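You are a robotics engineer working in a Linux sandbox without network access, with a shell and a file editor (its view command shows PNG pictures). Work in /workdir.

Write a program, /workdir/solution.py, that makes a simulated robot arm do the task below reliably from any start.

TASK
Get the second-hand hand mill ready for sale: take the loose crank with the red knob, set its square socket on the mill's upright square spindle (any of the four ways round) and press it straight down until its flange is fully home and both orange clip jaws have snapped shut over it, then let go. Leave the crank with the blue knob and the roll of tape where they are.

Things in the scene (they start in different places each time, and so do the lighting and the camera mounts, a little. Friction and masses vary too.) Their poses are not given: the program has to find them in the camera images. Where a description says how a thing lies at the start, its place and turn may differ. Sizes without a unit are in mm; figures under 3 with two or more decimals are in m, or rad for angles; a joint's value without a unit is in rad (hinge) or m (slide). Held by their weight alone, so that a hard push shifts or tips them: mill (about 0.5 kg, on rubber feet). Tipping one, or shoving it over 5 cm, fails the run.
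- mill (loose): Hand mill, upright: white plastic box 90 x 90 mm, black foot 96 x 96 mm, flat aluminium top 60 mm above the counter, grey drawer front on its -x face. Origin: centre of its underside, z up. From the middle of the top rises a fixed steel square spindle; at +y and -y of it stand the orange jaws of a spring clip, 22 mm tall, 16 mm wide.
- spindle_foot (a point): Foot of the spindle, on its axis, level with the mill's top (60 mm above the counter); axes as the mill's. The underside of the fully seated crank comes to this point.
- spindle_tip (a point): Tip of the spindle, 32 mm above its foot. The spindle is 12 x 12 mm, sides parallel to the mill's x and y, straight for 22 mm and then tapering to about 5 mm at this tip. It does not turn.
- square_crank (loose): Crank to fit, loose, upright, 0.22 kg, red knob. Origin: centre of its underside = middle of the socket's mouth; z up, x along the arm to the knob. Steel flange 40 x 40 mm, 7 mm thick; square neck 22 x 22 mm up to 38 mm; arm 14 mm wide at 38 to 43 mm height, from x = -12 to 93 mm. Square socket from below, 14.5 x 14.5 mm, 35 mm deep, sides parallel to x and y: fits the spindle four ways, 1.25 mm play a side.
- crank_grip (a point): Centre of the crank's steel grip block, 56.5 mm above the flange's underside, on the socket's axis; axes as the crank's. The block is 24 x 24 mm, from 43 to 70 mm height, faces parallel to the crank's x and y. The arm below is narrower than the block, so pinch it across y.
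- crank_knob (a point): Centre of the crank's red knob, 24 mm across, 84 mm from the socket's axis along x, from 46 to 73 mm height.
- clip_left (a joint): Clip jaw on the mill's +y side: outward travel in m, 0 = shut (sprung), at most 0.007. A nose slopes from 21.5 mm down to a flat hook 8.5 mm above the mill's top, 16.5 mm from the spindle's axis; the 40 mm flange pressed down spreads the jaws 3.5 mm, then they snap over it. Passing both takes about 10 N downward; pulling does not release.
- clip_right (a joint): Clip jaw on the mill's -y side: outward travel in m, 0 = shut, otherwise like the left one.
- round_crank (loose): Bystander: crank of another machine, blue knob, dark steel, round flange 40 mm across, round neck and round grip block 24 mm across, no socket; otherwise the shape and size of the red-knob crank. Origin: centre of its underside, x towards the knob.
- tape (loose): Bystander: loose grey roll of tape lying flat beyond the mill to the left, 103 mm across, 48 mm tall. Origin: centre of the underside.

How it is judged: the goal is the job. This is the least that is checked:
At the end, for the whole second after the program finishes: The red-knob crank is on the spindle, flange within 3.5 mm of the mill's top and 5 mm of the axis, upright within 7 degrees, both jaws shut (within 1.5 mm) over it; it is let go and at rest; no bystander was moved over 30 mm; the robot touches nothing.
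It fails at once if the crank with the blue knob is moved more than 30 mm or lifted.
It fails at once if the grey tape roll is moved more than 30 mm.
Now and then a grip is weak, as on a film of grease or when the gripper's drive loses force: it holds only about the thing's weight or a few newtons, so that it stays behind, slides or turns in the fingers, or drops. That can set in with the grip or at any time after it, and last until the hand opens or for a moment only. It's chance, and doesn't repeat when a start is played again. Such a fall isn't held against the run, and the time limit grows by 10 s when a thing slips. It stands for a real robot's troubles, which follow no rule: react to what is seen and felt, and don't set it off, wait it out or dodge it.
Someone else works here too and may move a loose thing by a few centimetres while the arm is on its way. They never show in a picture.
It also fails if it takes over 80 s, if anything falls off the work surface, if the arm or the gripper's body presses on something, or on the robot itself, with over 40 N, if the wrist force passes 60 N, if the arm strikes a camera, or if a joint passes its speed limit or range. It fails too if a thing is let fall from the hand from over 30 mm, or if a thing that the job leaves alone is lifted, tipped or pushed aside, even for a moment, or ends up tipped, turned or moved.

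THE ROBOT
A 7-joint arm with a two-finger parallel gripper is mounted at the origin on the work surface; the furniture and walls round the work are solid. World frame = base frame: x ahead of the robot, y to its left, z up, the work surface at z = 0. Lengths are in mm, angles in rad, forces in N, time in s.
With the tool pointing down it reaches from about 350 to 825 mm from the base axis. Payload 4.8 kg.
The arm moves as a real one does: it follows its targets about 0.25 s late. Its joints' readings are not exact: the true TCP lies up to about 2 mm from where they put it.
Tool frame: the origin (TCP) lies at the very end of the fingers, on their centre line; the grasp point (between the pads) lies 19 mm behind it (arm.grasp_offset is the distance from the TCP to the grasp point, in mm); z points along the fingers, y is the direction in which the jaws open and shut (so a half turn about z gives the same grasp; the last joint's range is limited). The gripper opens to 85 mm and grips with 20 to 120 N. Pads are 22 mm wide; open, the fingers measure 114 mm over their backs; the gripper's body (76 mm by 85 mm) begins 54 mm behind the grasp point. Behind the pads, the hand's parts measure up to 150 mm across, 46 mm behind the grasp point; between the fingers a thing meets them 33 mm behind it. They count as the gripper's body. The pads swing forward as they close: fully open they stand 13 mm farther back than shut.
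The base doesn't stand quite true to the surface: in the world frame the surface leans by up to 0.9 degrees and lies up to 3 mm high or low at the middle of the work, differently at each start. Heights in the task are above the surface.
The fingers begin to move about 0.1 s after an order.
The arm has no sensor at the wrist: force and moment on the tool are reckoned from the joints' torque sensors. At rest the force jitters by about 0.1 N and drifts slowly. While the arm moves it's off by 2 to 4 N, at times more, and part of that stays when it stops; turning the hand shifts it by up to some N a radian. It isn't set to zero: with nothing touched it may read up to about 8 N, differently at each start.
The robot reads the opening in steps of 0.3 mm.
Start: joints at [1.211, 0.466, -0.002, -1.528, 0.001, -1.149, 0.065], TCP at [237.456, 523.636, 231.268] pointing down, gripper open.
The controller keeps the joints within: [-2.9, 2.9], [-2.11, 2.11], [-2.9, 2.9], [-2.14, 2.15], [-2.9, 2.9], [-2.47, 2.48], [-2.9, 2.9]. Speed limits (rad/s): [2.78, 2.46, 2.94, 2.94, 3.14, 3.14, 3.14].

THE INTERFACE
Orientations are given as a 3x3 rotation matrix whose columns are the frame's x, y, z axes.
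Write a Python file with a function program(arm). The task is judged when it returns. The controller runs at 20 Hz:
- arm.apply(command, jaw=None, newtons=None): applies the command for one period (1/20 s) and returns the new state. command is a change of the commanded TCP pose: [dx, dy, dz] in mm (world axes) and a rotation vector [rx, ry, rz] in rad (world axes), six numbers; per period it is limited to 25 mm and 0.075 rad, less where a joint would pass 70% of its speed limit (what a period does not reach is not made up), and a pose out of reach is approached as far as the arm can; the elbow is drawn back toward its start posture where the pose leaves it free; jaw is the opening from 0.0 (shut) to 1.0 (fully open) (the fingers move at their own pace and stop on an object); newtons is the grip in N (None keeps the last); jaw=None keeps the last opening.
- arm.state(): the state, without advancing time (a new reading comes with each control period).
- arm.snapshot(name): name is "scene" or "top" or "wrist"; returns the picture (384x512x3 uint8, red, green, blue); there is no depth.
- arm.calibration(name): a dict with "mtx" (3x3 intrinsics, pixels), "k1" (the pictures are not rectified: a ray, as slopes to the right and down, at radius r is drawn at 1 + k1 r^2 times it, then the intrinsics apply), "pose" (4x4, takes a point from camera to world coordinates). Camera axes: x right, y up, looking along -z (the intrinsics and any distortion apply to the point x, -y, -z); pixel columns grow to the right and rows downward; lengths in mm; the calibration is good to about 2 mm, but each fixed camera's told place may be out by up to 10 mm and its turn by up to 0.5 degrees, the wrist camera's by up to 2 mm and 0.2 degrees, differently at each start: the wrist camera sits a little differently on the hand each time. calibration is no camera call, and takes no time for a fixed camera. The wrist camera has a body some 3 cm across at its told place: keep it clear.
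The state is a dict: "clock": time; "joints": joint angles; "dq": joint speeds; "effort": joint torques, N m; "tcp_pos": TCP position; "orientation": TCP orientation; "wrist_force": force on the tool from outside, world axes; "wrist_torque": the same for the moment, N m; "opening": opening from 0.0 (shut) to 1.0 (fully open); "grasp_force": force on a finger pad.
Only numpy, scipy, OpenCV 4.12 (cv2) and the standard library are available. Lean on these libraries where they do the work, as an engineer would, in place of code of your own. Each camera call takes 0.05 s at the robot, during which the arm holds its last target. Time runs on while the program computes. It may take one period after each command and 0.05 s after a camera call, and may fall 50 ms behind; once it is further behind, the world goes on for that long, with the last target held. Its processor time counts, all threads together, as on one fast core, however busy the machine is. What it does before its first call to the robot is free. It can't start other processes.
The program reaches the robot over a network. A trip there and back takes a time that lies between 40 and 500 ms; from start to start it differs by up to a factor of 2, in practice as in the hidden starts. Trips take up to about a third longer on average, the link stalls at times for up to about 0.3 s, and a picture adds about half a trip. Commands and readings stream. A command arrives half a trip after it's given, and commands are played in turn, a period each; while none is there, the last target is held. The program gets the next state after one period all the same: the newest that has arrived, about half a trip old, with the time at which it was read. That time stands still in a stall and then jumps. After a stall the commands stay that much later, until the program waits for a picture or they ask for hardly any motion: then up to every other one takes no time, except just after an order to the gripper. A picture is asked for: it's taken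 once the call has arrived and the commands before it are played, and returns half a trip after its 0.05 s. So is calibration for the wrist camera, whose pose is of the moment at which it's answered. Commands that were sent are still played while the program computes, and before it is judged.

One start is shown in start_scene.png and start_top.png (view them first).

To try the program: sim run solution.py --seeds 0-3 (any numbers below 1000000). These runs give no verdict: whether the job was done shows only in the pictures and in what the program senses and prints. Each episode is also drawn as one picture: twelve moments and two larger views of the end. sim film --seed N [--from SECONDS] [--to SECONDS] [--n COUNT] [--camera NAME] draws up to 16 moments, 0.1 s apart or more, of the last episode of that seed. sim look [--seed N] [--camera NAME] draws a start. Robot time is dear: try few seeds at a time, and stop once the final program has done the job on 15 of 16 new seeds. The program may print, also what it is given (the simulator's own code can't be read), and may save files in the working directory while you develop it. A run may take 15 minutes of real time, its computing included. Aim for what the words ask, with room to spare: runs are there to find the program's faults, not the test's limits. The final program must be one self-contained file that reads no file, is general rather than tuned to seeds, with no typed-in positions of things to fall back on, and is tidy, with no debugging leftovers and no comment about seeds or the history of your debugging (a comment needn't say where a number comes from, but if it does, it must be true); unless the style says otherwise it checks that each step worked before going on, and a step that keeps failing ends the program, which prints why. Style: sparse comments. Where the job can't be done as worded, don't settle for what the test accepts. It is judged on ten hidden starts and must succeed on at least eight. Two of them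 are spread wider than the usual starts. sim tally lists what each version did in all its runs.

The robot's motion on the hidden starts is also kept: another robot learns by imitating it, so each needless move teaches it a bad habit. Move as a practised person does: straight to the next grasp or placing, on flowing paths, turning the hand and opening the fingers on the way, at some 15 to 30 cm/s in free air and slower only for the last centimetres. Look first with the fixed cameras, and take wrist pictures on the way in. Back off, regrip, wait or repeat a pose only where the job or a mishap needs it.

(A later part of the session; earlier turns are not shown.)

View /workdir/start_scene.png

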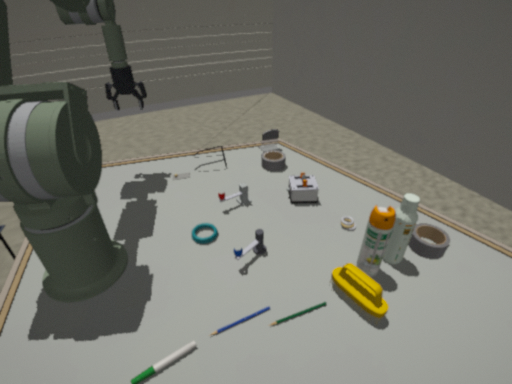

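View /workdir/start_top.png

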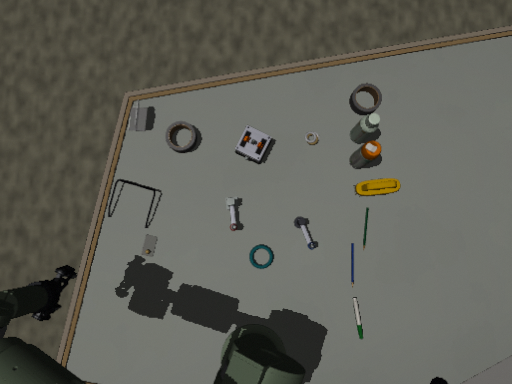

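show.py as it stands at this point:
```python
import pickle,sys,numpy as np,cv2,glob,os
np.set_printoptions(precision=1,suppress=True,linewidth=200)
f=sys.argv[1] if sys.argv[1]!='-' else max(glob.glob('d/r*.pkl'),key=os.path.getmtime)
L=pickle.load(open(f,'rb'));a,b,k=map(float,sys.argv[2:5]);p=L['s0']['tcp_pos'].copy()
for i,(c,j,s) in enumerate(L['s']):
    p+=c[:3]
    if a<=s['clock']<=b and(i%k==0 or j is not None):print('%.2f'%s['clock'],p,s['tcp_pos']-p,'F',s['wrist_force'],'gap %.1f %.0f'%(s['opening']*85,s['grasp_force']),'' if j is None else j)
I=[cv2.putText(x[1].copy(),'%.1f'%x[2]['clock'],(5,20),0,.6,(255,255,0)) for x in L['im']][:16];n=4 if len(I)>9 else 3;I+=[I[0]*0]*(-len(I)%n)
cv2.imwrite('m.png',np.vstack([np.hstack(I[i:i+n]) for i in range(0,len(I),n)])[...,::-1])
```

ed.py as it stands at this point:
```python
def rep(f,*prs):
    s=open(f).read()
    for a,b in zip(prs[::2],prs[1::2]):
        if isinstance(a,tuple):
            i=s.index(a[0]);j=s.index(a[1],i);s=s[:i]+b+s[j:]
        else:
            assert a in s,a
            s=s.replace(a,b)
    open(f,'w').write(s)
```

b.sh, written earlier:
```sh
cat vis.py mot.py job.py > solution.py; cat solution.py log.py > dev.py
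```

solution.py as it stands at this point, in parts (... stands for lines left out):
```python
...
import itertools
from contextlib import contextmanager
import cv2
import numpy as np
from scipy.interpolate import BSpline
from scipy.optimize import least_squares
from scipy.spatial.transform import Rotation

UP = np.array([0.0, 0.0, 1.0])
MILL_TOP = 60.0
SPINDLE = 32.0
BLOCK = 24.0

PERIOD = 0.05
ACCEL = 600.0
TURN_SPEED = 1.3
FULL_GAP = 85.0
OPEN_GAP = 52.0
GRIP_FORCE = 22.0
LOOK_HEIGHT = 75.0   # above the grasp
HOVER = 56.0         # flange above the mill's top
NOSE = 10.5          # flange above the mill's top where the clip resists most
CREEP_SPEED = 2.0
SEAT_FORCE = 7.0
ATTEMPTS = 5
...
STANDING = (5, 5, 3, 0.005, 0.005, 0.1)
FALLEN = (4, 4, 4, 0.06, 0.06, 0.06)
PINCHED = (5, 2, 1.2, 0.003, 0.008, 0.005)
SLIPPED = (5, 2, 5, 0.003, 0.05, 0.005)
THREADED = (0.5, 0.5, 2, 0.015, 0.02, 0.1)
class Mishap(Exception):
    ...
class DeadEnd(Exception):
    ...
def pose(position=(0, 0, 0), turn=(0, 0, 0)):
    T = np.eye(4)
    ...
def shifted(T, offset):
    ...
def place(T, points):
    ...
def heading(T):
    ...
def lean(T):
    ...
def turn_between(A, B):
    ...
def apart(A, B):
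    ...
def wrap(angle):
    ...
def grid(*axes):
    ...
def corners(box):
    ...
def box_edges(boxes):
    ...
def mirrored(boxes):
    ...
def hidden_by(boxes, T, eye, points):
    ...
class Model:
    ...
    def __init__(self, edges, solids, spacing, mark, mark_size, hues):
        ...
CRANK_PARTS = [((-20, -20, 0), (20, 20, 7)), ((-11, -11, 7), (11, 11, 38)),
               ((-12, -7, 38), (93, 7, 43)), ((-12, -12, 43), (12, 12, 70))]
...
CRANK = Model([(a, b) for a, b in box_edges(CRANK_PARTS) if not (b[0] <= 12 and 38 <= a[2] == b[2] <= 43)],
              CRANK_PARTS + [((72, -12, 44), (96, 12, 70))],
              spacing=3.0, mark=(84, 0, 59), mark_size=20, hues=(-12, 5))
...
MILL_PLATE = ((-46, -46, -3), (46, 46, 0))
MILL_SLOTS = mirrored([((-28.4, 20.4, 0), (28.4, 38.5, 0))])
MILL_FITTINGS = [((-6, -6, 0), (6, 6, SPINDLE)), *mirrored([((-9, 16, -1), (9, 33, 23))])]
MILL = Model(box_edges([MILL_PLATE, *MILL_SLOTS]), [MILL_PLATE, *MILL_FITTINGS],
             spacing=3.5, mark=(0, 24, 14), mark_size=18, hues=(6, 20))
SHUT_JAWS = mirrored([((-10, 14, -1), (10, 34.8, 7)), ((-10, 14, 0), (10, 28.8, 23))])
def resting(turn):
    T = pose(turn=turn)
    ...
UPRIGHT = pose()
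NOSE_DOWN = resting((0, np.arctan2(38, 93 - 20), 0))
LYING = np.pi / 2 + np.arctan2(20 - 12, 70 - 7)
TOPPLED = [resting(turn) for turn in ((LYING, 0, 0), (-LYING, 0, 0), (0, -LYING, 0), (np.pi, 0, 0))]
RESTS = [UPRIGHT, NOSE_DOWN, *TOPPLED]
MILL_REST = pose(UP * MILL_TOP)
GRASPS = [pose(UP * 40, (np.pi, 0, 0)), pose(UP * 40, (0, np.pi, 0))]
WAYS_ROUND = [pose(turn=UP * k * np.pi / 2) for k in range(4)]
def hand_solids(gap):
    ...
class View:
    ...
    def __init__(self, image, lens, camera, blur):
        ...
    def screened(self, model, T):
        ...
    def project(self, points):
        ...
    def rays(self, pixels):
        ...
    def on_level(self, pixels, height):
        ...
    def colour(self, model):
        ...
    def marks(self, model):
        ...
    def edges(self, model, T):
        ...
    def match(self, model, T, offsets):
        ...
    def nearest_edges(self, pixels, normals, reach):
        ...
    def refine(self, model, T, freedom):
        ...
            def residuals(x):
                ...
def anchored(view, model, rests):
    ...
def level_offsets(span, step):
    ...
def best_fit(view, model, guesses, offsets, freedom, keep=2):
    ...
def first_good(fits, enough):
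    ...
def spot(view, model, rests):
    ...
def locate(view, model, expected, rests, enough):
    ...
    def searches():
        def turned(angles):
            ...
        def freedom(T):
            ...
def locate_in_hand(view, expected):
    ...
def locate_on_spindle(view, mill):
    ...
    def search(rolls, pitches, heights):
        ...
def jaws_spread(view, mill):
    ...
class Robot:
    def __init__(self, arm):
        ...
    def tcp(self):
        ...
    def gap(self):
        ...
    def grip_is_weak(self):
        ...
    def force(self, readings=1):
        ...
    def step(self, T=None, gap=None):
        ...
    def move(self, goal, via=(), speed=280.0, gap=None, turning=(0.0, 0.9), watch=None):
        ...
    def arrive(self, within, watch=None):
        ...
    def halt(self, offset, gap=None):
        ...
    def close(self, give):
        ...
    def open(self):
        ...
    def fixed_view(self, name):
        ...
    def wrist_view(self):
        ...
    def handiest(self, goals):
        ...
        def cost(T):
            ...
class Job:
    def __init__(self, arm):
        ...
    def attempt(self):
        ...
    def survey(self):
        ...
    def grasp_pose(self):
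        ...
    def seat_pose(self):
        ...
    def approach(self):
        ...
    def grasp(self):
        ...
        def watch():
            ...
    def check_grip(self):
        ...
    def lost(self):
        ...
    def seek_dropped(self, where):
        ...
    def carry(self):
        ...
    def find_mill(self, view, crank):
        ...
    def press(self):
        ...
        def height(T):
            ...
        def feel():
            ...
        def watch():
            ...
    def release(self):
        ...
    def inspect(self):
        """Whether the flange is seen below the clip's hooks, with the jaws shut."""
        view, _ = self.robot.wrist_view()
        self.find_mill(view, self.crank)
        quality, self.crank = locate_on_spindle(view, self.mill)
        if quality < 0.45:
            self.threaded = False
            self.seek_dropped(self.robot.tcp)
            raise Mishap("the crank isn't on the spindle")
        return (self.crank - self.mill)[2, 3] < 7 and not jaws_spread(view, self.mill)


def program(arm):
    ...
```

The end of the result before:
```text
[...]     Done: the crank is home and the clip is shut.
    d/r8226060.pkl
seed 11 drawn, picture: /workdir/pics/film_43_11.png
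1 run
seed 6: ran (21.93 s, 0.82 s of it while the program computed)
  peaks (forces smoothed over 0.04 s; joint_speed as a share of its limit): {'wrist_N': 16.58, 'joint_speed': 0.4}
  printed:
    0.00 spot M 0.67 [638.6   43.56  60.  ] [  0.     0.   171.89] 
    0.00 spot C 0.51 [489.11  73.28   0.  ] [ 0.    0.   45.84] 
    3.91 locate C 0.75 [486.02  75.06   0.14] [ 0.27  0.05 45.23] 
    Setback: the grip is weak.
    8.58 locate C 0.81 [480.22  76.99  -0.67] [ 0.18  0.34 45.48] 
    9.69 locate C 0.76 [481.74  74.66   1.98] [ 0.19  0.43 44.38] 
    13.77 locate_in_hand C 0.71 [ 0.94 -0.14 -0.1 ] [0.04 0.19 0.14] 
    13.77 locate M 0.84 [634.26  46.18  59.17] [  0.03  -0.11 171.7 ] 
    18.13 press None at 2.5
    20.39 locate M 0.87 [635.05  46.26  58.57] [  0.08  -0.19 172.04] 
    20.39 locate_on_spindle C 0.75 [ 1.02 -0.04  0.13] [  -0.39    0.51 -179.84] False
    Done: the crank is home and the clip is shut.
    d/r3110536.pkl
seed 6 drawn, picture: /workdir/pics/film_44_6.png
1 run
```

```bash
cd /workdir; python3 show.py d/r3110536.pkl 6.5 7.8 1; python3 - <<'E'
import pickle
for f in('8226060','442730','4642376','3110536'):
    L=pickle.load(open(f'/workdir/d/r{f}.pkl','rb'));g=[round(s['grasp_force']) for _,_,s in L['s'] if s['grasp_force']>.5];print(g[:14],min(g[14:]),g[-5:])
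E
```

```text
6.50 [489.5  78.8  50. ] [-2.1 -0.8  0.1] F [-0.1  3.9 -0.2] gap 23.8 6 0.611764705882353
6.56 [489.5  78.8  50. ] [-3.6 -0.9  1.2] F [-0.2  3.9 -0.6] gap 23.8 5 0.611764705882353
6.61 [489.5  78.8  50. ] [-5.1 -0.7  3.1] F [ 1.   3.8 -0.5] gap 23.8 5 
6.66 [489.5  78.8  50. ] [-6.4 -0.2  6.3] F [-1.4  4.6 -1. ] gap 23.8 5 
6.71 [489.5  78.8  50. ] [-4.9 -0.1 10.2] F [-1.2  3.6  0.8] gap 28.5 0 
6.76 [489.5  78.8  50.9] [-2.4  0.1 12. ] F [-0.5  4.   0.9] gap 35.7 0 
6.82 [489.5  78.8  53.2] [-0.7 -0.  10.2] F [-1.4  5.   0.9] gap 44.5 0 
6.87 [489.5  78.8  56.8] [ 0.8 -0.6  5.4] F [-0.6  4.6  1.6] gap 51.1 0 
6.92 [489.5  78.8  61.8] [ 0.9 -0.4 -1.9] F [-1.2  4.2  2.3] gap 52.0 0 
6.97 [489.5  78.8  68.1] [  0.2   0.3 -11.2] F [-0.2  4.3  1.7] gap 52.0 0 
7.01 [489.5  78.8  75.7] [ -0.6   0.9 -21.2] F [-1.4  4.2  2.8] gap 52.0 0 
7.06 [489.5  78.8  84.3] [ -1.9   1.2 -32.2] F [-1.5  4.3  2.1] gap 52.0 0 
7.10 [489.5  78.8  91.9] [ -2.5   1.2 -40.8] F [-2.   3.7  1.8] gap 52.0 0 
7.16 [489.5  78.8  98.2] [ -1.7   1.2 -46.7] F [-1.1  3.9  1.7] gap 52.0 0 
7.21 [489.5  78.8 103.1] [ -1.5   1.4 -50.1] F [-1.2  3.   1.3] gap 52.0 0 
7.26 [489.5  78.8 106.7] [ -2.2   1.6 -50.6] F [-0.3  4.2  0.3] gap 52.0 0 
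7.32 [489.5  78.8 109. ] [ -2.3   0.9 -46.7] F [-1.2  5.1  0.8] gap 52.0 0 
7.36 [489.5  78.8 110. ] [ -1.8   0.1 -41.8] F [-1.1  3.4  0.7] gap 52.0 0 
7.40 [489.5  78.8 110. ] [ -0.9  -0.4 -35. ] F [-0.5  3.6 -0. ] gap 52.0 0 
7.45 [489.5  78.8 110. ] [  0.5  -0.3 -26.2] F [-1.2  3.7 -0.1] gap 52.0 0 
7.52 [489.5  78.8 110. ] [  2.4   0.3 -15. ] F [-0.1  3.6  0.7] gap 52.0 0 
7.56 [489.5  78.8 110. ] [ 3.3  0.7 -9. ] F [0.2 3.5 1. ] gap 52.0 0 
7.60 [489.5  78.8 110. ] [ 3.9  1.1 -4.3] F [-0.4  3.8  1.4] gap 52.0 0 
7.67 [489.5  78.8 110. ] [4.1 1.3 0.4] F [-0.1  4.1  1.7] gap 52.0 0 
7.72 [489.4  78.7 110.7] [3.6 1.3 1. ] F [0.  4.8 2.1] gap 52.0 0 0.611764705882353
7.75 [489.1  78.7 112.5] [ 3.2  1.3 -0.8] F [0.2 4.6 0.5] gap 52.0 0 
[31, 31, 31, 31, 31, 31, 31, 31, 31, 31, 31, 31, 31, 31] 28 [29, 30, 30, 30, 30]
[3, 26, 26, 26, 26, 26, 26, 26, 26, 26, 26, 26, 26, 26] 26 [31, 31, 31, 31, 31]
[26, 25, 25, 25, 25, 25, 25, 25, 25, 25, 25, 25, 25, 25] 25 [32, 32, 32, 32, 32]
[2, 26, 26, 26, 24, 23, 7, 6, 6, 5, 5, 5, 28, 28] 25 [28, 28, 28, 28, 28]
```

```bash
cd /workdir; python3 - <<'E'
from ed import rep
rep('vis.py',"BLOCK = 24.0\n","BLOCK = 24.0\nHOOK = 8.5\n")
rep('job.py',"[2, 3] < 7 and","[2, 3] < HOOK and")
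E
sh b.sh; (cat dev.py; echo "MODE='swing'"; cat fault.py) > devf.py; sim run devf.py --seeds 5; sed -n '1,/--- the job/p' solution.py; awk 'length>120' solution.py
```

```text
seed 5: ran (21.85 s, 1.32 s of it while the program computed)
  peaks (forces smoothed over 0.04 s; joint_speed as a share of its limit): {'wrist_N': 19.78, 'joint_speed': 0.37}
  printed:
    0.00 spot M 0.73 [551.5   73.14  60.  ] [  0.     0.   166.16] 
    0.00 spot C 0.42 [419.89 174.75   0.  ] [  0.     0.   -79.25] 
    3.46 locate C 0.77 [418.72 171.34  -0.21] [ -0.68   0.34 -82.4 ] 
    8.52 locate_in_hand C 0.83 [-20.8    0.43  -6.26] [ 0.12 17.2   0.13] 
    8.52 locate M 0.87 [550.02  71.31  55.16] [ -0.05   0.   165.68] 
    9.80 locate_in_hand C 0.80 [ 0.06  0.01 -0.03] [ 0.02 -0.04  0.02] 
    9.80 locate M 0.86 [549.88  74.58  55.38] [ -0.05   0.02 165.88] 
    Press cut short: the grip is too weak to press.
    12.75 locate M 0.87 [549.75  72.47  53.62] [ -0.06   0.02 165.81] 
    12.75 locate_on_spindle C 0.69 [ 1.15 -1.5  11.88] [ 0.68 16.46 90.31] False
    Setback: the flange isn't home under the clip.
    18.64 press None at 0.3
    20.30 locate M 0.87 [550.75  72.6   53.74] [ -0.04   0.05 165.67] 
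    20.30 locate_on_spindle C 0.69 [-0.14 -2.01  2.34] [-0.39  0.88 89.57] False
    Done: the crank is home and the clip is shut.
    d/r4116045.pkl
seed 5 drawn, picture: /workdir/pics/film_45_5.png
1 run
"""Fit the red-knob crank on the hand mill's spindle and press it home. Units: mm, rad, N, s."""
import itertools
from contextlib import contextmanager

import cv2
import numpy as np
from scipy.interpolate import BSpline
from scipy.optimize import least_squares
from scipy.spatial.transform import Rotation

UP = np.array([0.0, 0.0, 1.0])
MILL_TOP = 60.0
SPINDLE = 32.0
BLOCK = 24.0
HOOK = 8.5

PERIOD = 0.05
ACCEL = 600.0
TURN_SPEED = 1.3
FULL_GAP = 85.0
OPEN_GAP = 52.0
GRIP_FORCE = 22.0
LOOK_HEIGHT = 75.0   # above the grasp
HOVER = 56.0         # flange above the mill's top
NOSE = 10.5          # flange above the mill's top where the clip resists most
CREEP_SPEED = 2.0
SEAT_FORCE = 7.0
ATTEMPTS = 5

# How far a fit may depart from its guess: x, y, z and turns about them, in the thing's own axes.
STANDING = (5, 5, 3, 0.005, 0.005, 0.1)
FALLEN = (4, 4, 4, 0.06, 0.06, 0.06)
PINCHED = (5, 2, 1.2, 0.003, 0.008, 0.005)
SLIPPED = (5, 2, 5, 0.003, 0.05, 0.005)
THREADED = (0.5, 0.5, 2, 0.015, 0.02, 0.1)


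class Mishap(Exception):
    """A step didn't work, but another try may."""


class DeadEnd(Exception):
    """No further try can help."""


# ---------------------------------------------------------------- geometry

def pose(position=(0, 0, 0), turn=(0, 0, 0)):
    T = np.eye(4)
    T[:3, :3] = cv2.Rodrigues(np.array(turn, float))[0]
    T[:3, 3] = position
    return T


def shifted(T, offset):
    return pose(offset) @ T


def place(T, points):
    return np.asarray(points, float) @ T[:3, :3].T + T[:3, 3]


def heading(T):
    return np.arctan2(T[1, 0], T[0, 0])


def lean(T):
    return np.arccos(np.clip(T[2, 2], -1, 1))


def turn_between(A, B):
    return Rotation.from_matrix(B[:3, :3] @ A[:3, :3].T).as_rotvec()


def apart(A, B):
    return np.linalg.norm((A - B)[:2, 3])


def wrap(angle):
    return (angle + np.pi) % (2 * np.pi) - np.pi


def grid(*axes):
    return np.array(list(itertools.product(*axes)), float)


def corners(box):
    return np.unique(grid(*zip(*box)), axis=0)


def box_edges(boxes):
    return [(a, b) for box in boxes for a, b in itertools.combinations(corners(box), 2)
            if np.count_nonzero(a - b) == 1]


def mirrored(boxes):
    boxes = np.array(boxes, float)
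    return np.concatenate([boxes, np.sort(boxes * [1, -1, 1], axis=1)])


def hidden_by(boxes, T, eye, points):
    """Which world points lie behind the boxes at pose T, seen from the eye."""
    back = np.linalg.inv(T)
    eye = place(back, eye)
    rays = (place(back, points) - eye + 1e-9).T
    a = (boxes[:, 0] + 0.15 - eye)[..., None] / rays
    b = (boxes[:, 1] - 0.15 - eye)[..., None] / rays
    enter, leave = np.minimum(a, b).max(1), np.maximum(a, b).min(1)
    return ((enter < leave) & (enter < 1) & (leave > 0)).any(0)


class Model:
    """Sampled edges, the solids that can hide them, and one coloured mark."""

    def __init__(self, edges, solids, spacing, mark, mark_size, hues):
        points, tangents = [], []
        for a, b in edges:
            length = np.linalg.norm(b - a)
            count = int(length / spacing)
            points += [a + (b - a) * (i + 1) / (count + 1) for i in range(count)]
            tangents += [(b - a) / length] * count
        self.points, self.tangents = np.array(points), np.array(tangents)
        self.solids = np.array(solids, float)
        self.mark, self.mark_size, self.hues = np.array(mark, float), mark_size, hues


CRANK_PARTS = [((-20, -20, 0), (20, 20, 7)), ((-11, -11, 7), (11, 11, 38)),
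               ((-12, -7, 38), (93, 7, 43)), ((-12, -12, 43), (12, 12, 70))]
# The edges where neck, arm and block meet are rounded, so they aren't fitted.
CRANK = Model([(a, b) for a, b in box_edges(CRANK_PARTS) if not (b[0] <= 12 and 38 <= a[2] == b[2] <= 43)],
              CRANK_PARTS + [((72, -12, 44), (96, 12, 70))],
              spacing=3.0, mark=(84, 0, 59), mark_size=20, hues=(-12, 5))

# The mill's frame here has its origin at the spindle's foot.
MILL_PLATE = ((-46, -46, -3), (46, 46, 0))
MILL_SLOTS = mirrored([((-28.4, 20.4, 0), (28.4, 38.5, 0))])
MILL_FITTINGS = [((-6, -6, 0), (6, 6, SPINDLE)), *mirrored([((-9, 16, -1), (9, 33, 23))])]
MILL = Model(box_edges([MILL_PLATE, *MILL_SLOTS]), [MILL_PLATE, *MILL_FITTINGS],
             spacing=3.5, mark=(0, 24, 14), mark_size=18, hues=(6, 20))
SHUT_JAWS = mirrored([((-10, 14, -1), (10, 34.8, 7)), ((-10, 14, 0), (10, 28.8, 23))])


def resting(turn):
    T = pose(turn=turn)
    return shifted(T, -UP * min(place(T, corners(box))[:, 2].min() for box in CRANK_PARTS))


UPRIGHT = pose()
NOSE_DOWN = resting((0, np.arctan2(38, 93 - 20), 0))
LYING = np.pi / 2 + np.arctan2(20 - 12, 70 - 7)
TOPPLED = [resting(turn) for turn in ((LYING, 0, 0), (-LYING, 0, 0), (0, -LYING, 0), (np.pi, 0, 0))]
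RESTS = [UPRIGHT, NOSE_DOWN, *TOPPLED]
MILL_REST = pose(UP * MILL_TOP)
GRASPS = [pose(UP * 40, (np.pi, 0, 0)), pose(UP * 40, (0, np.pi, 0))]
WAYS_ROUND = [pose(turn=UP * k * np.pi / 2) for k in range(4)]


def hand_solids(gap):
    tip = -13 * (gap / 85) ** 2
    inner = gap / 2
    return mirrored([((-12, inner - 0.7, -40), (12, inner + 9, tip + 1)),
                     ((-15, inner + 6, -60), (15, inner + 18, tip - 14)),
                     ((-20, inner, -70), (20, inner + 40, tip - 40))])


# ---------------------------------------------------------------- vision

class View:
    """One picture with its camera."""

    def __init__(self, image, lens, camera, blur):
        self.lens, self.camera, self.eye = lens, camera, camera[:3, 3]
        self.screens = []
        self.hsv = cv2.cvtColor(image, cv2.COLOR_RGB2HSV)
        self.smooth = cv2.GaussianBlur(image.astype(np.float32), (0, 0), blur)
        gx = cv2.Scharr(self.smooth, -1, 1, 0, scale=1 / 32)
        gy = cv2.Scharr(self.smooth, -1, 0, 1, scale=1 / 32)
        xx, yy, xy = (cv2.transform(p, np.ones((1, 3))) for p in (gx * gx, gy * gy, gx * gy))
        # Edge direction as a doubled angle, so that it doesn't matter which side is lighter.
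        self.grain = np.dstack([xx - yy, 2 * xy]) / (xx + yy + 1.5 / blur ** 4)[..., None]
        self.grain[[0, -1]] = self.grain[:, [0, -1]] = 0

    @contextmanager
    def screened(self, model, T):
        self.screens.append((model.solids, T))
        yield
        self.screens.pop()

    def project(self, points):
        p = (points - self.eye) @ self.camera[:3, :3] * [1, -1, -1]
        slope = np.clip(p[..., :2] / np.maximum(p[..., 2:], 1), -1.3, 1.3)
        slope *= 1 + self.lens["k1"] * (slope[..., :1] ** 2 + slope[..., 1:] ** 2)
        return slope * np.diag(self.lens["mtx"])[:2] + self.lens["mtx"][:2, 2]

    def rays(self, pixels):
        slope = cv2.undistortPoints(np.array(pixels, float).reshape(-1, 1, 2), self.lens["mtx"],
                                    np.array([self.lens["k1"], 0, 0, 0]))[:, 0]
        return np.c_[slope, np.ones(len(slope))] * [1, -1, -1] @ self.camera[:3, :3].T

    def on_level(self, pixels, height):
        rays = self.rays(pixels)
        return self.eye + rays * (height - self.eye[2]) / rays[:, 2:]

    def colour(self, model):
        low, high = model.hues
        hue = (self.hsv[..., 0].astype(np.int16) - low) % 180
        return ((hue <= high - low) & (self.hsv[..., 1] > 75) & (self.hsv[..., 2] > 40)).astype(np.uint8)

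    def marks(self, model):
        """Centres of the blobs with the colour and roughly the size of the model's mark, purest first."""
        mask = cv2.morphologyEx(self.colour(model), cv2.MORPH_CLOSE, np.ones((3, 3), np.uint8))
        _, _, stats, _ = cv2.connectedComponentsWithStats(mask)
        found = []
        for x, y, w, h, area in stats[1:][stats[1:, 4] >= 4]:
            centre = (x + (w - 1) / 2, y + (h - 1) / 2)
            point = self.on_level(centre, MILL_TOP)[0]
            size = model.mark_size * self.lens["mtx"][0, 0] / max((self.eye - point) @ self.camera[:3, 2], 1)
            if area > 0.1 * size ** 2 and max(w, h) < 2.5 * size and 250 < np.hypot(*point[:2]) < 900:
                found.append((np.percentile(self.hsv[y:y + h, x:x + w, 1], 75), centre))
        return [centre for _, centre in sorted(found, reverse=True)]

    def edges(self, model, T):
        """The model's visible edge points, with their pixels and normals in the picture."""
        world = place(T, model.points)
        pixels = self.project(world)
        along = self.project(world + model.tangents @ T[:3, :3].T) - pixels
        length = np.linalg.norm(along, axis=1)
        seen = (length > 0.3 * length.max()) & ((pixels > 4) & (pixels < np.subtract(self.hsv.shape[1::-1], 5))).all(1)
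        for boxes, at in [(model.solids, T)] + self.screens:
            seen[seen] = ~hidden_by(boxes, at, self.eye, world[seen])
        return model.points[seen], pixels[seen], along[seen, ::-1] * [1, -1] / length[seen, None]

    def match(self, model, T, offsets):
        """Best agreement of edge directions over shifts of pose T, and that shifted pose."""
        points, pixels, normals = self.edges(model, T)
        if len(points) < 25:
            return 0.0, T
        centre = place(T, points.mean(0))
        shifts = self.project(centre + offsets) - self.project(centre)
        grain = cv2.remap(self.grain, pixels.astype(np.float32) + shifts[:, None].astype(np.float32),
                          None, cv2.INTER_LINEAR)
        nx, ny = normals.T.astype(np.float32)
        scores = grain.reshape(len(offsets), -1) @ np.c_[nx * nx - ny * ny, 2 * nx * ny].ravel()
        return scores.max() / (len(points) + 20), shifted(T, offsets[scores.argmax()])

    def nearest_edges(self, pixels, normals, reach):
        """Distance along each normal to the likeliest edge; NaN where there is none."""
        steps = np.arange(-reach - 1.5, reach + 1.6, 0.5)
        line = pixels[:, None] + steps[:, None] * normals[:, None]
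        side = normals[:, None, ::-1] * [1, -1]
        profile = np.mean([cv2.remap(self.smooth, (line + k * side).astype(np.float32), None, cv2.INTER_LINEAR,
                                     borderMode=cv2.BORDER_REPLICATE) for k in (-2, 0, 2)], axis=0)
        slope = np.linalg.norm(profile[:, 2:] - profile[:, :-2], axis=2)
        a, b, c, steps = slope[:, :-2], slope[:, 1:-1], slope[:, 2:], steps[2:-2]
        merit = ((b > a) & (b >= c) & (b > 1.1)) * b / (b + 2) * np.exp(-(steps / reach) ** 2)
        best = np.arange(len(pixels)), merit.argmax(1)
        fine = 0.25 * (a - c)[best] / np.minimum((a - 2 * b + c)[best], -1e-6)
        return np.where(merit[best] > 0, steps[best[1]] + fine, np.nan)

    def refine(self, model, T, freedom):
        """Fit the edges, within the given spreads about T. Returns a quality up to 1, and the pose."""
        freedom, q, fit = np.array(freedom), np.zeros(6), T
        for reach in (5, 3, 2):
            points, pixels, normals = self.edges(model, fit)
            if len(points) < 25:
                return 0.0, T
            gaps = self.nearest_edges(pixels, normals, reach)
            ok = np.isfinite(gaps)
            targets = (pixels + gaps[:, None] * normals)[ok]

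            def residuals(x):
                at = T @ pose(*np.split(x * freedom, 2))
                miss = ((self.project(place(at, points[ok])) - targets) * normals[ok]).sum(1)
                return np.r_[miss / (1 + (3 * miss / reach) ** 2) ** 0.4, x]

            q = least_squares(residuals, q, method="lm", xtol=1e-2, ftol=1e-2).x
            fit = T @ pose(*np.split(q * freedom, 2))
        inliers = np.count_nonzero(abs(residuals(q)[:-6]) < 0.6) / (len(points) + 5)
        return (inliers + self.match(model, fit, np.zeros((1, 3)))[0]) / 2, fit


def anchored(view, model, rests):
    """Every turn of every resting pose that puts the model's mark on a blob of its colour."""
    turns = [pose(turn=UP * a) for a in np.arange(0, 2 * np.pi, 0.1)]
    for blob, rest in itertools.product(view.marks(model)[:5], rests):
        mark = place(rest, model.mark)
        spot = view.on_level(blob, mark[2])[0]
        for turn in turns:
            yield shifted(turn @ shifted(rest, -mark), spot)


def level_offsets(span, step):
    steps = np.arange(-span, span + 0.1, step)
    return grid(steps, steps, [0])


def best_fit(view, model, guesses, offsets, freedom, keep=2):
    ranked = sorted((view.match(model, T, offsets) for T in guesses), key=lambda m: -m[0])
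    fits = [view.refine(model, T, freedom) for _, T in ranked[:keep]]
    return max(fits, key=lambda f: f[0], default=(0.0, None))


def first_good(fits, enough):
    """The first fit that is good enough, or else the best."""
    best = (0.0, None)
    for fit in fits:
        best = max(best, fit, key=lambda f: f[0])
        if best[0] > enough:
            break
    return best


def spot(view, model, rests):
    """Rough pose in a fixed camera's picture, and its score."""
    offsets = level_offsets(6, 2)
    return max((view.match(model, T, offsets) for T in anchored(view, model, rests)),
               key=lambda m: m[0], default=(0.0, None))


def locate(view, model, expected, rests, enough):
    """Fit a thing in a wrist picture: near where it is expected, else anywhere in view."""
    def searches():
        def turned(angles):
            return [shifted(pose(turn=UP * a) @ shifted(expected, -expected[:3, 3]), expected[:3, 3]) for a in angles]

        def freedom(T):
            return STANDING if lean(T) < 0.1 else FALLEN

        yield turned(np.arange(-2, 3) * 0.06), level_offsets(24, 2), freedom(expected)
        for rest in rests:
            yield anchored(view, model, [rest]), level_offsets(10, 2), freedom(rest)
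        yield turned(np.arange(-6, 7) * 0.08), level_offsets(60, 2.5), freedom(expected)

    return first_good((best_fit(view, model, *search) for search in searches()), enough)


def locate_in_hand(view, expected):
    """Fit the pinched crank, which can slide between the pads and swing about them."""
    offsets = grid(np.arange(-12, 13, 1.2), (-2, 0, 2), [0]) @ expected[:3, :3].T
    swung = [expected @ pose(UP * (56 - drop), (0, a, 0)) @ pose(-UP * 56)
             for a in np.arange(-0.3, 0.9, 0.05) for drop in range(-5, 31, 5)]
    firm = best_fit(view, CRANK, [expected], offsets, PINCHED)
    slipped = best_fit(view, CRANK, swung, offsets, SLIPPED, keep=4)
    return slipped if slipped[0] > max(firm[0] + 0.07, 0.58) else firm


def locate_on_spindle(view, mill):
    """Fit the crank on the spindle. Resting on the jaws, it leans towards its knob."""
    def search(rolls, pitches, heights):
        guesses = [mill @ way @ pose(UP * z, UP * twist) @ pose(turn=(roll, pitch, 0)) for way in WAYS_ROUND
                   for roll, pitch, z, twist in itertools.product(rolls, pitches, heights, (-0.1, 0, 0.1))]
        return best_fit(view, CRANK, guesses, level_offsets(2, 1), FALLEN if any(rolls) else THREADED, keep=4)

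    leans = np.arange(1, 6) * 0.06
    stages = [([0], [0], range(0, 29, 4)), ([0], leans, range(8, 29, 4)), (np.r_[-leans, leans], leans, (16, 20, 24))]
    with view.screened(MILL, mill):
        return first_good((search(*stage) for stage in stages), 0.66)


def jaws_spread(view, mill):
    """Whether any orange shows outside the outline of the shut jaws."""
    pixels = cv2.findNonZero(view.colour(MILL))
    if pixels is None:
        return False
    points = view.on_level(pixels, mill[2, 3] - 2)
    points = points[np.linalg.norm(points - mill[:3, 3], axis=1) < 50]
    return np.count_nonzero(~hidden_by(SHUT_JAWS, mill, view.eye, points)) > 20


# ---------------------------------------------------------------- motion

class Robot:
    def __init__(self, arm):
        self.arm = arm
        self.state = arm.state()
        self.target = self.tcp
        self.fresh = True
        self.forces = [self.state["wrist_force"]]
        self.lenses = {name: arm.calibration(name) for name in ("top", "scene", "wrist")}
        self.mount = np.linalg.inv(self.tcp) @ self.lenses["wrist"]["pose"]

    @property
    def tcp(self):
        T = pose(self.state["tcp_pos"])
        T[:3, :3] = self.state["orientation"]
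        return T

    @property
    def gap(self):
        return self.state["opening"] * FULL_GAP

    @property
    def grip_is_weak(self):
        return self.state["grasp_force"] < 0.75 * GRIP_FORCE

    def force(self, readings=1):
        return np.mean(self.forces[-readings:], axis=0)

    def step(self, T=None, gap=None):
        T = self.target if T is None else T
        command = np.r_[T[:3, 3] - self.target[:3, 3], turn_between(self.target, T)]
        old, self.target = self.state, T
        self.state = self.arm.apply(command, None if gap is None else gap / FULL_GAP, GRIP_FORCE)
        self.fresh = self.state["clock"] > old["clock"]
        if self.fresh:
            self.forces.append(self.state["wrist_force"])

    def move(self, goal, via=(), speed=280.0, gap=None, turning=(0.0, 0.9), watch=None):
        """Sweep to the goal on a curve shaped by the via points, turning over a stretch of it."""
        start = self.target
        knots = np.array([start[:3, 3], *via, goal[:3, 3]])
        order = min(2, len(knots) - 1)
        curve = BSpline(np.r_[[0] * order, np.linspace(0, 1, len(knots) - order + 1), [1] * order], knots, order)
        path = curve(np.linspace(0, 1, 200))
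        ds = np.linalg.norm(np.diff(path, axis=0), axis=1) + 1e-6
        s = np.r_[0, np.cumsum(ds)]
        turn = turn_between(start, goal)
        share = np.interp(s / s[-1], turning, (0, 1))
        share = share ** 2 * (3 - 2 * share)
        middle = s[1:] - ds / 2
        v = np.sqrt(2 * ACCEL * np.minimum(middle, s[-1] - middle))
        dt = np.maximum(ds / np.minimum(v, speed), np.diff(share) * np.linalg.norm(turn) / TURN_SPEED)
        t = np.r_[0, np.cumsum(dt)]
        for now in np.linspace(0, t[-1], int(t[-1] / PERIOD) + 2)[1:]:
            T = pose(turn=turn * np.interp(now, t, share)) @ start
            T[:3, 3] = [np.interp(now, t, axis) for axis in path.T]
            self.step(T, gap)
            gap = None
            if watch:
                watch()

    def arrive(self, within, watch=None):
        """Let the arm catch up with its target."""
        for _ in range(30):
            if np.linalg.norm((self.tcp - self.target)[:3, 3]) < within:
                return
            self.step()
            if watch:
                watch()

    def halt(self, offset, gap=None):
        """Call off what the arm has still to travel."""
        goal = self.state["tcp_pos"] + offset
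        count = int(np.linalg.norm(goal - self.target[:3, 3]) / 24) + 1
        for position in np.linspace(self.target[:3, 3], goal, count + 1)[1:]:
            self.step(shifted(self.target, position - self.target[:3, 3]), gap)

    def close(self, give):
        """Shut the fingers, easing upward as they meet: the pads swing forward and would bear down."""
        start = self.target
        self.step(gap=0)
        for tick in range(20):
            if not self.grip_is_weak or self.gap < BLOCK - 5:
                return
            self.step(shifted(start, UP * min(0.8 * (tick + 1), give)))

    def open(self):
        self.step(gap=OPEN_GAP)
        for _ in range(40):
            if self.gap > BLOCK + 4:
                return
            self.step()
        raise DeadEnd("the fingers don't open")

    def fixed_view(self, name):
        return View(self.arm.snapshot(name), self.lenses[name], self.lenses[name]["pose"], blur=0.6)

    def wrist_view(self):
        """A wrist picture and the TCP's pose when it was taken, between two readings."""
        before = self.tcp
        image = self.arm.snapshot("wrist")
        self.state = self.arm.state()
        tcp = shifted(self.tcp, 0.3 * (before - self.tcp)[:3, 3])
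        view = View(image, self.lenses["wrist"], tcp @ self.mount, blur=0.9)
        view.screens.append((hand_solids(self.gap), tcp))
        return view, tcp

    def handiest(self, goals):
        """The goal that needs the least turning and keeps the last joint in range."""
        def cost(T):
            turn = wrap(heading(T) - heading(self.target))
            swing = np.arctan2(T[1, 3], T[0, 3]) - np.arctan2(self.target[1, 3], self.target[0, 3])
            joint = abs(self.state["joints"][6] + swing - turn)
            return abs(turn) + 0.5 * joint + 10 * max(joint - 2.3, 0)
        return min(goals, key=cost)


# ---------------------------------------------------------------- the job
```

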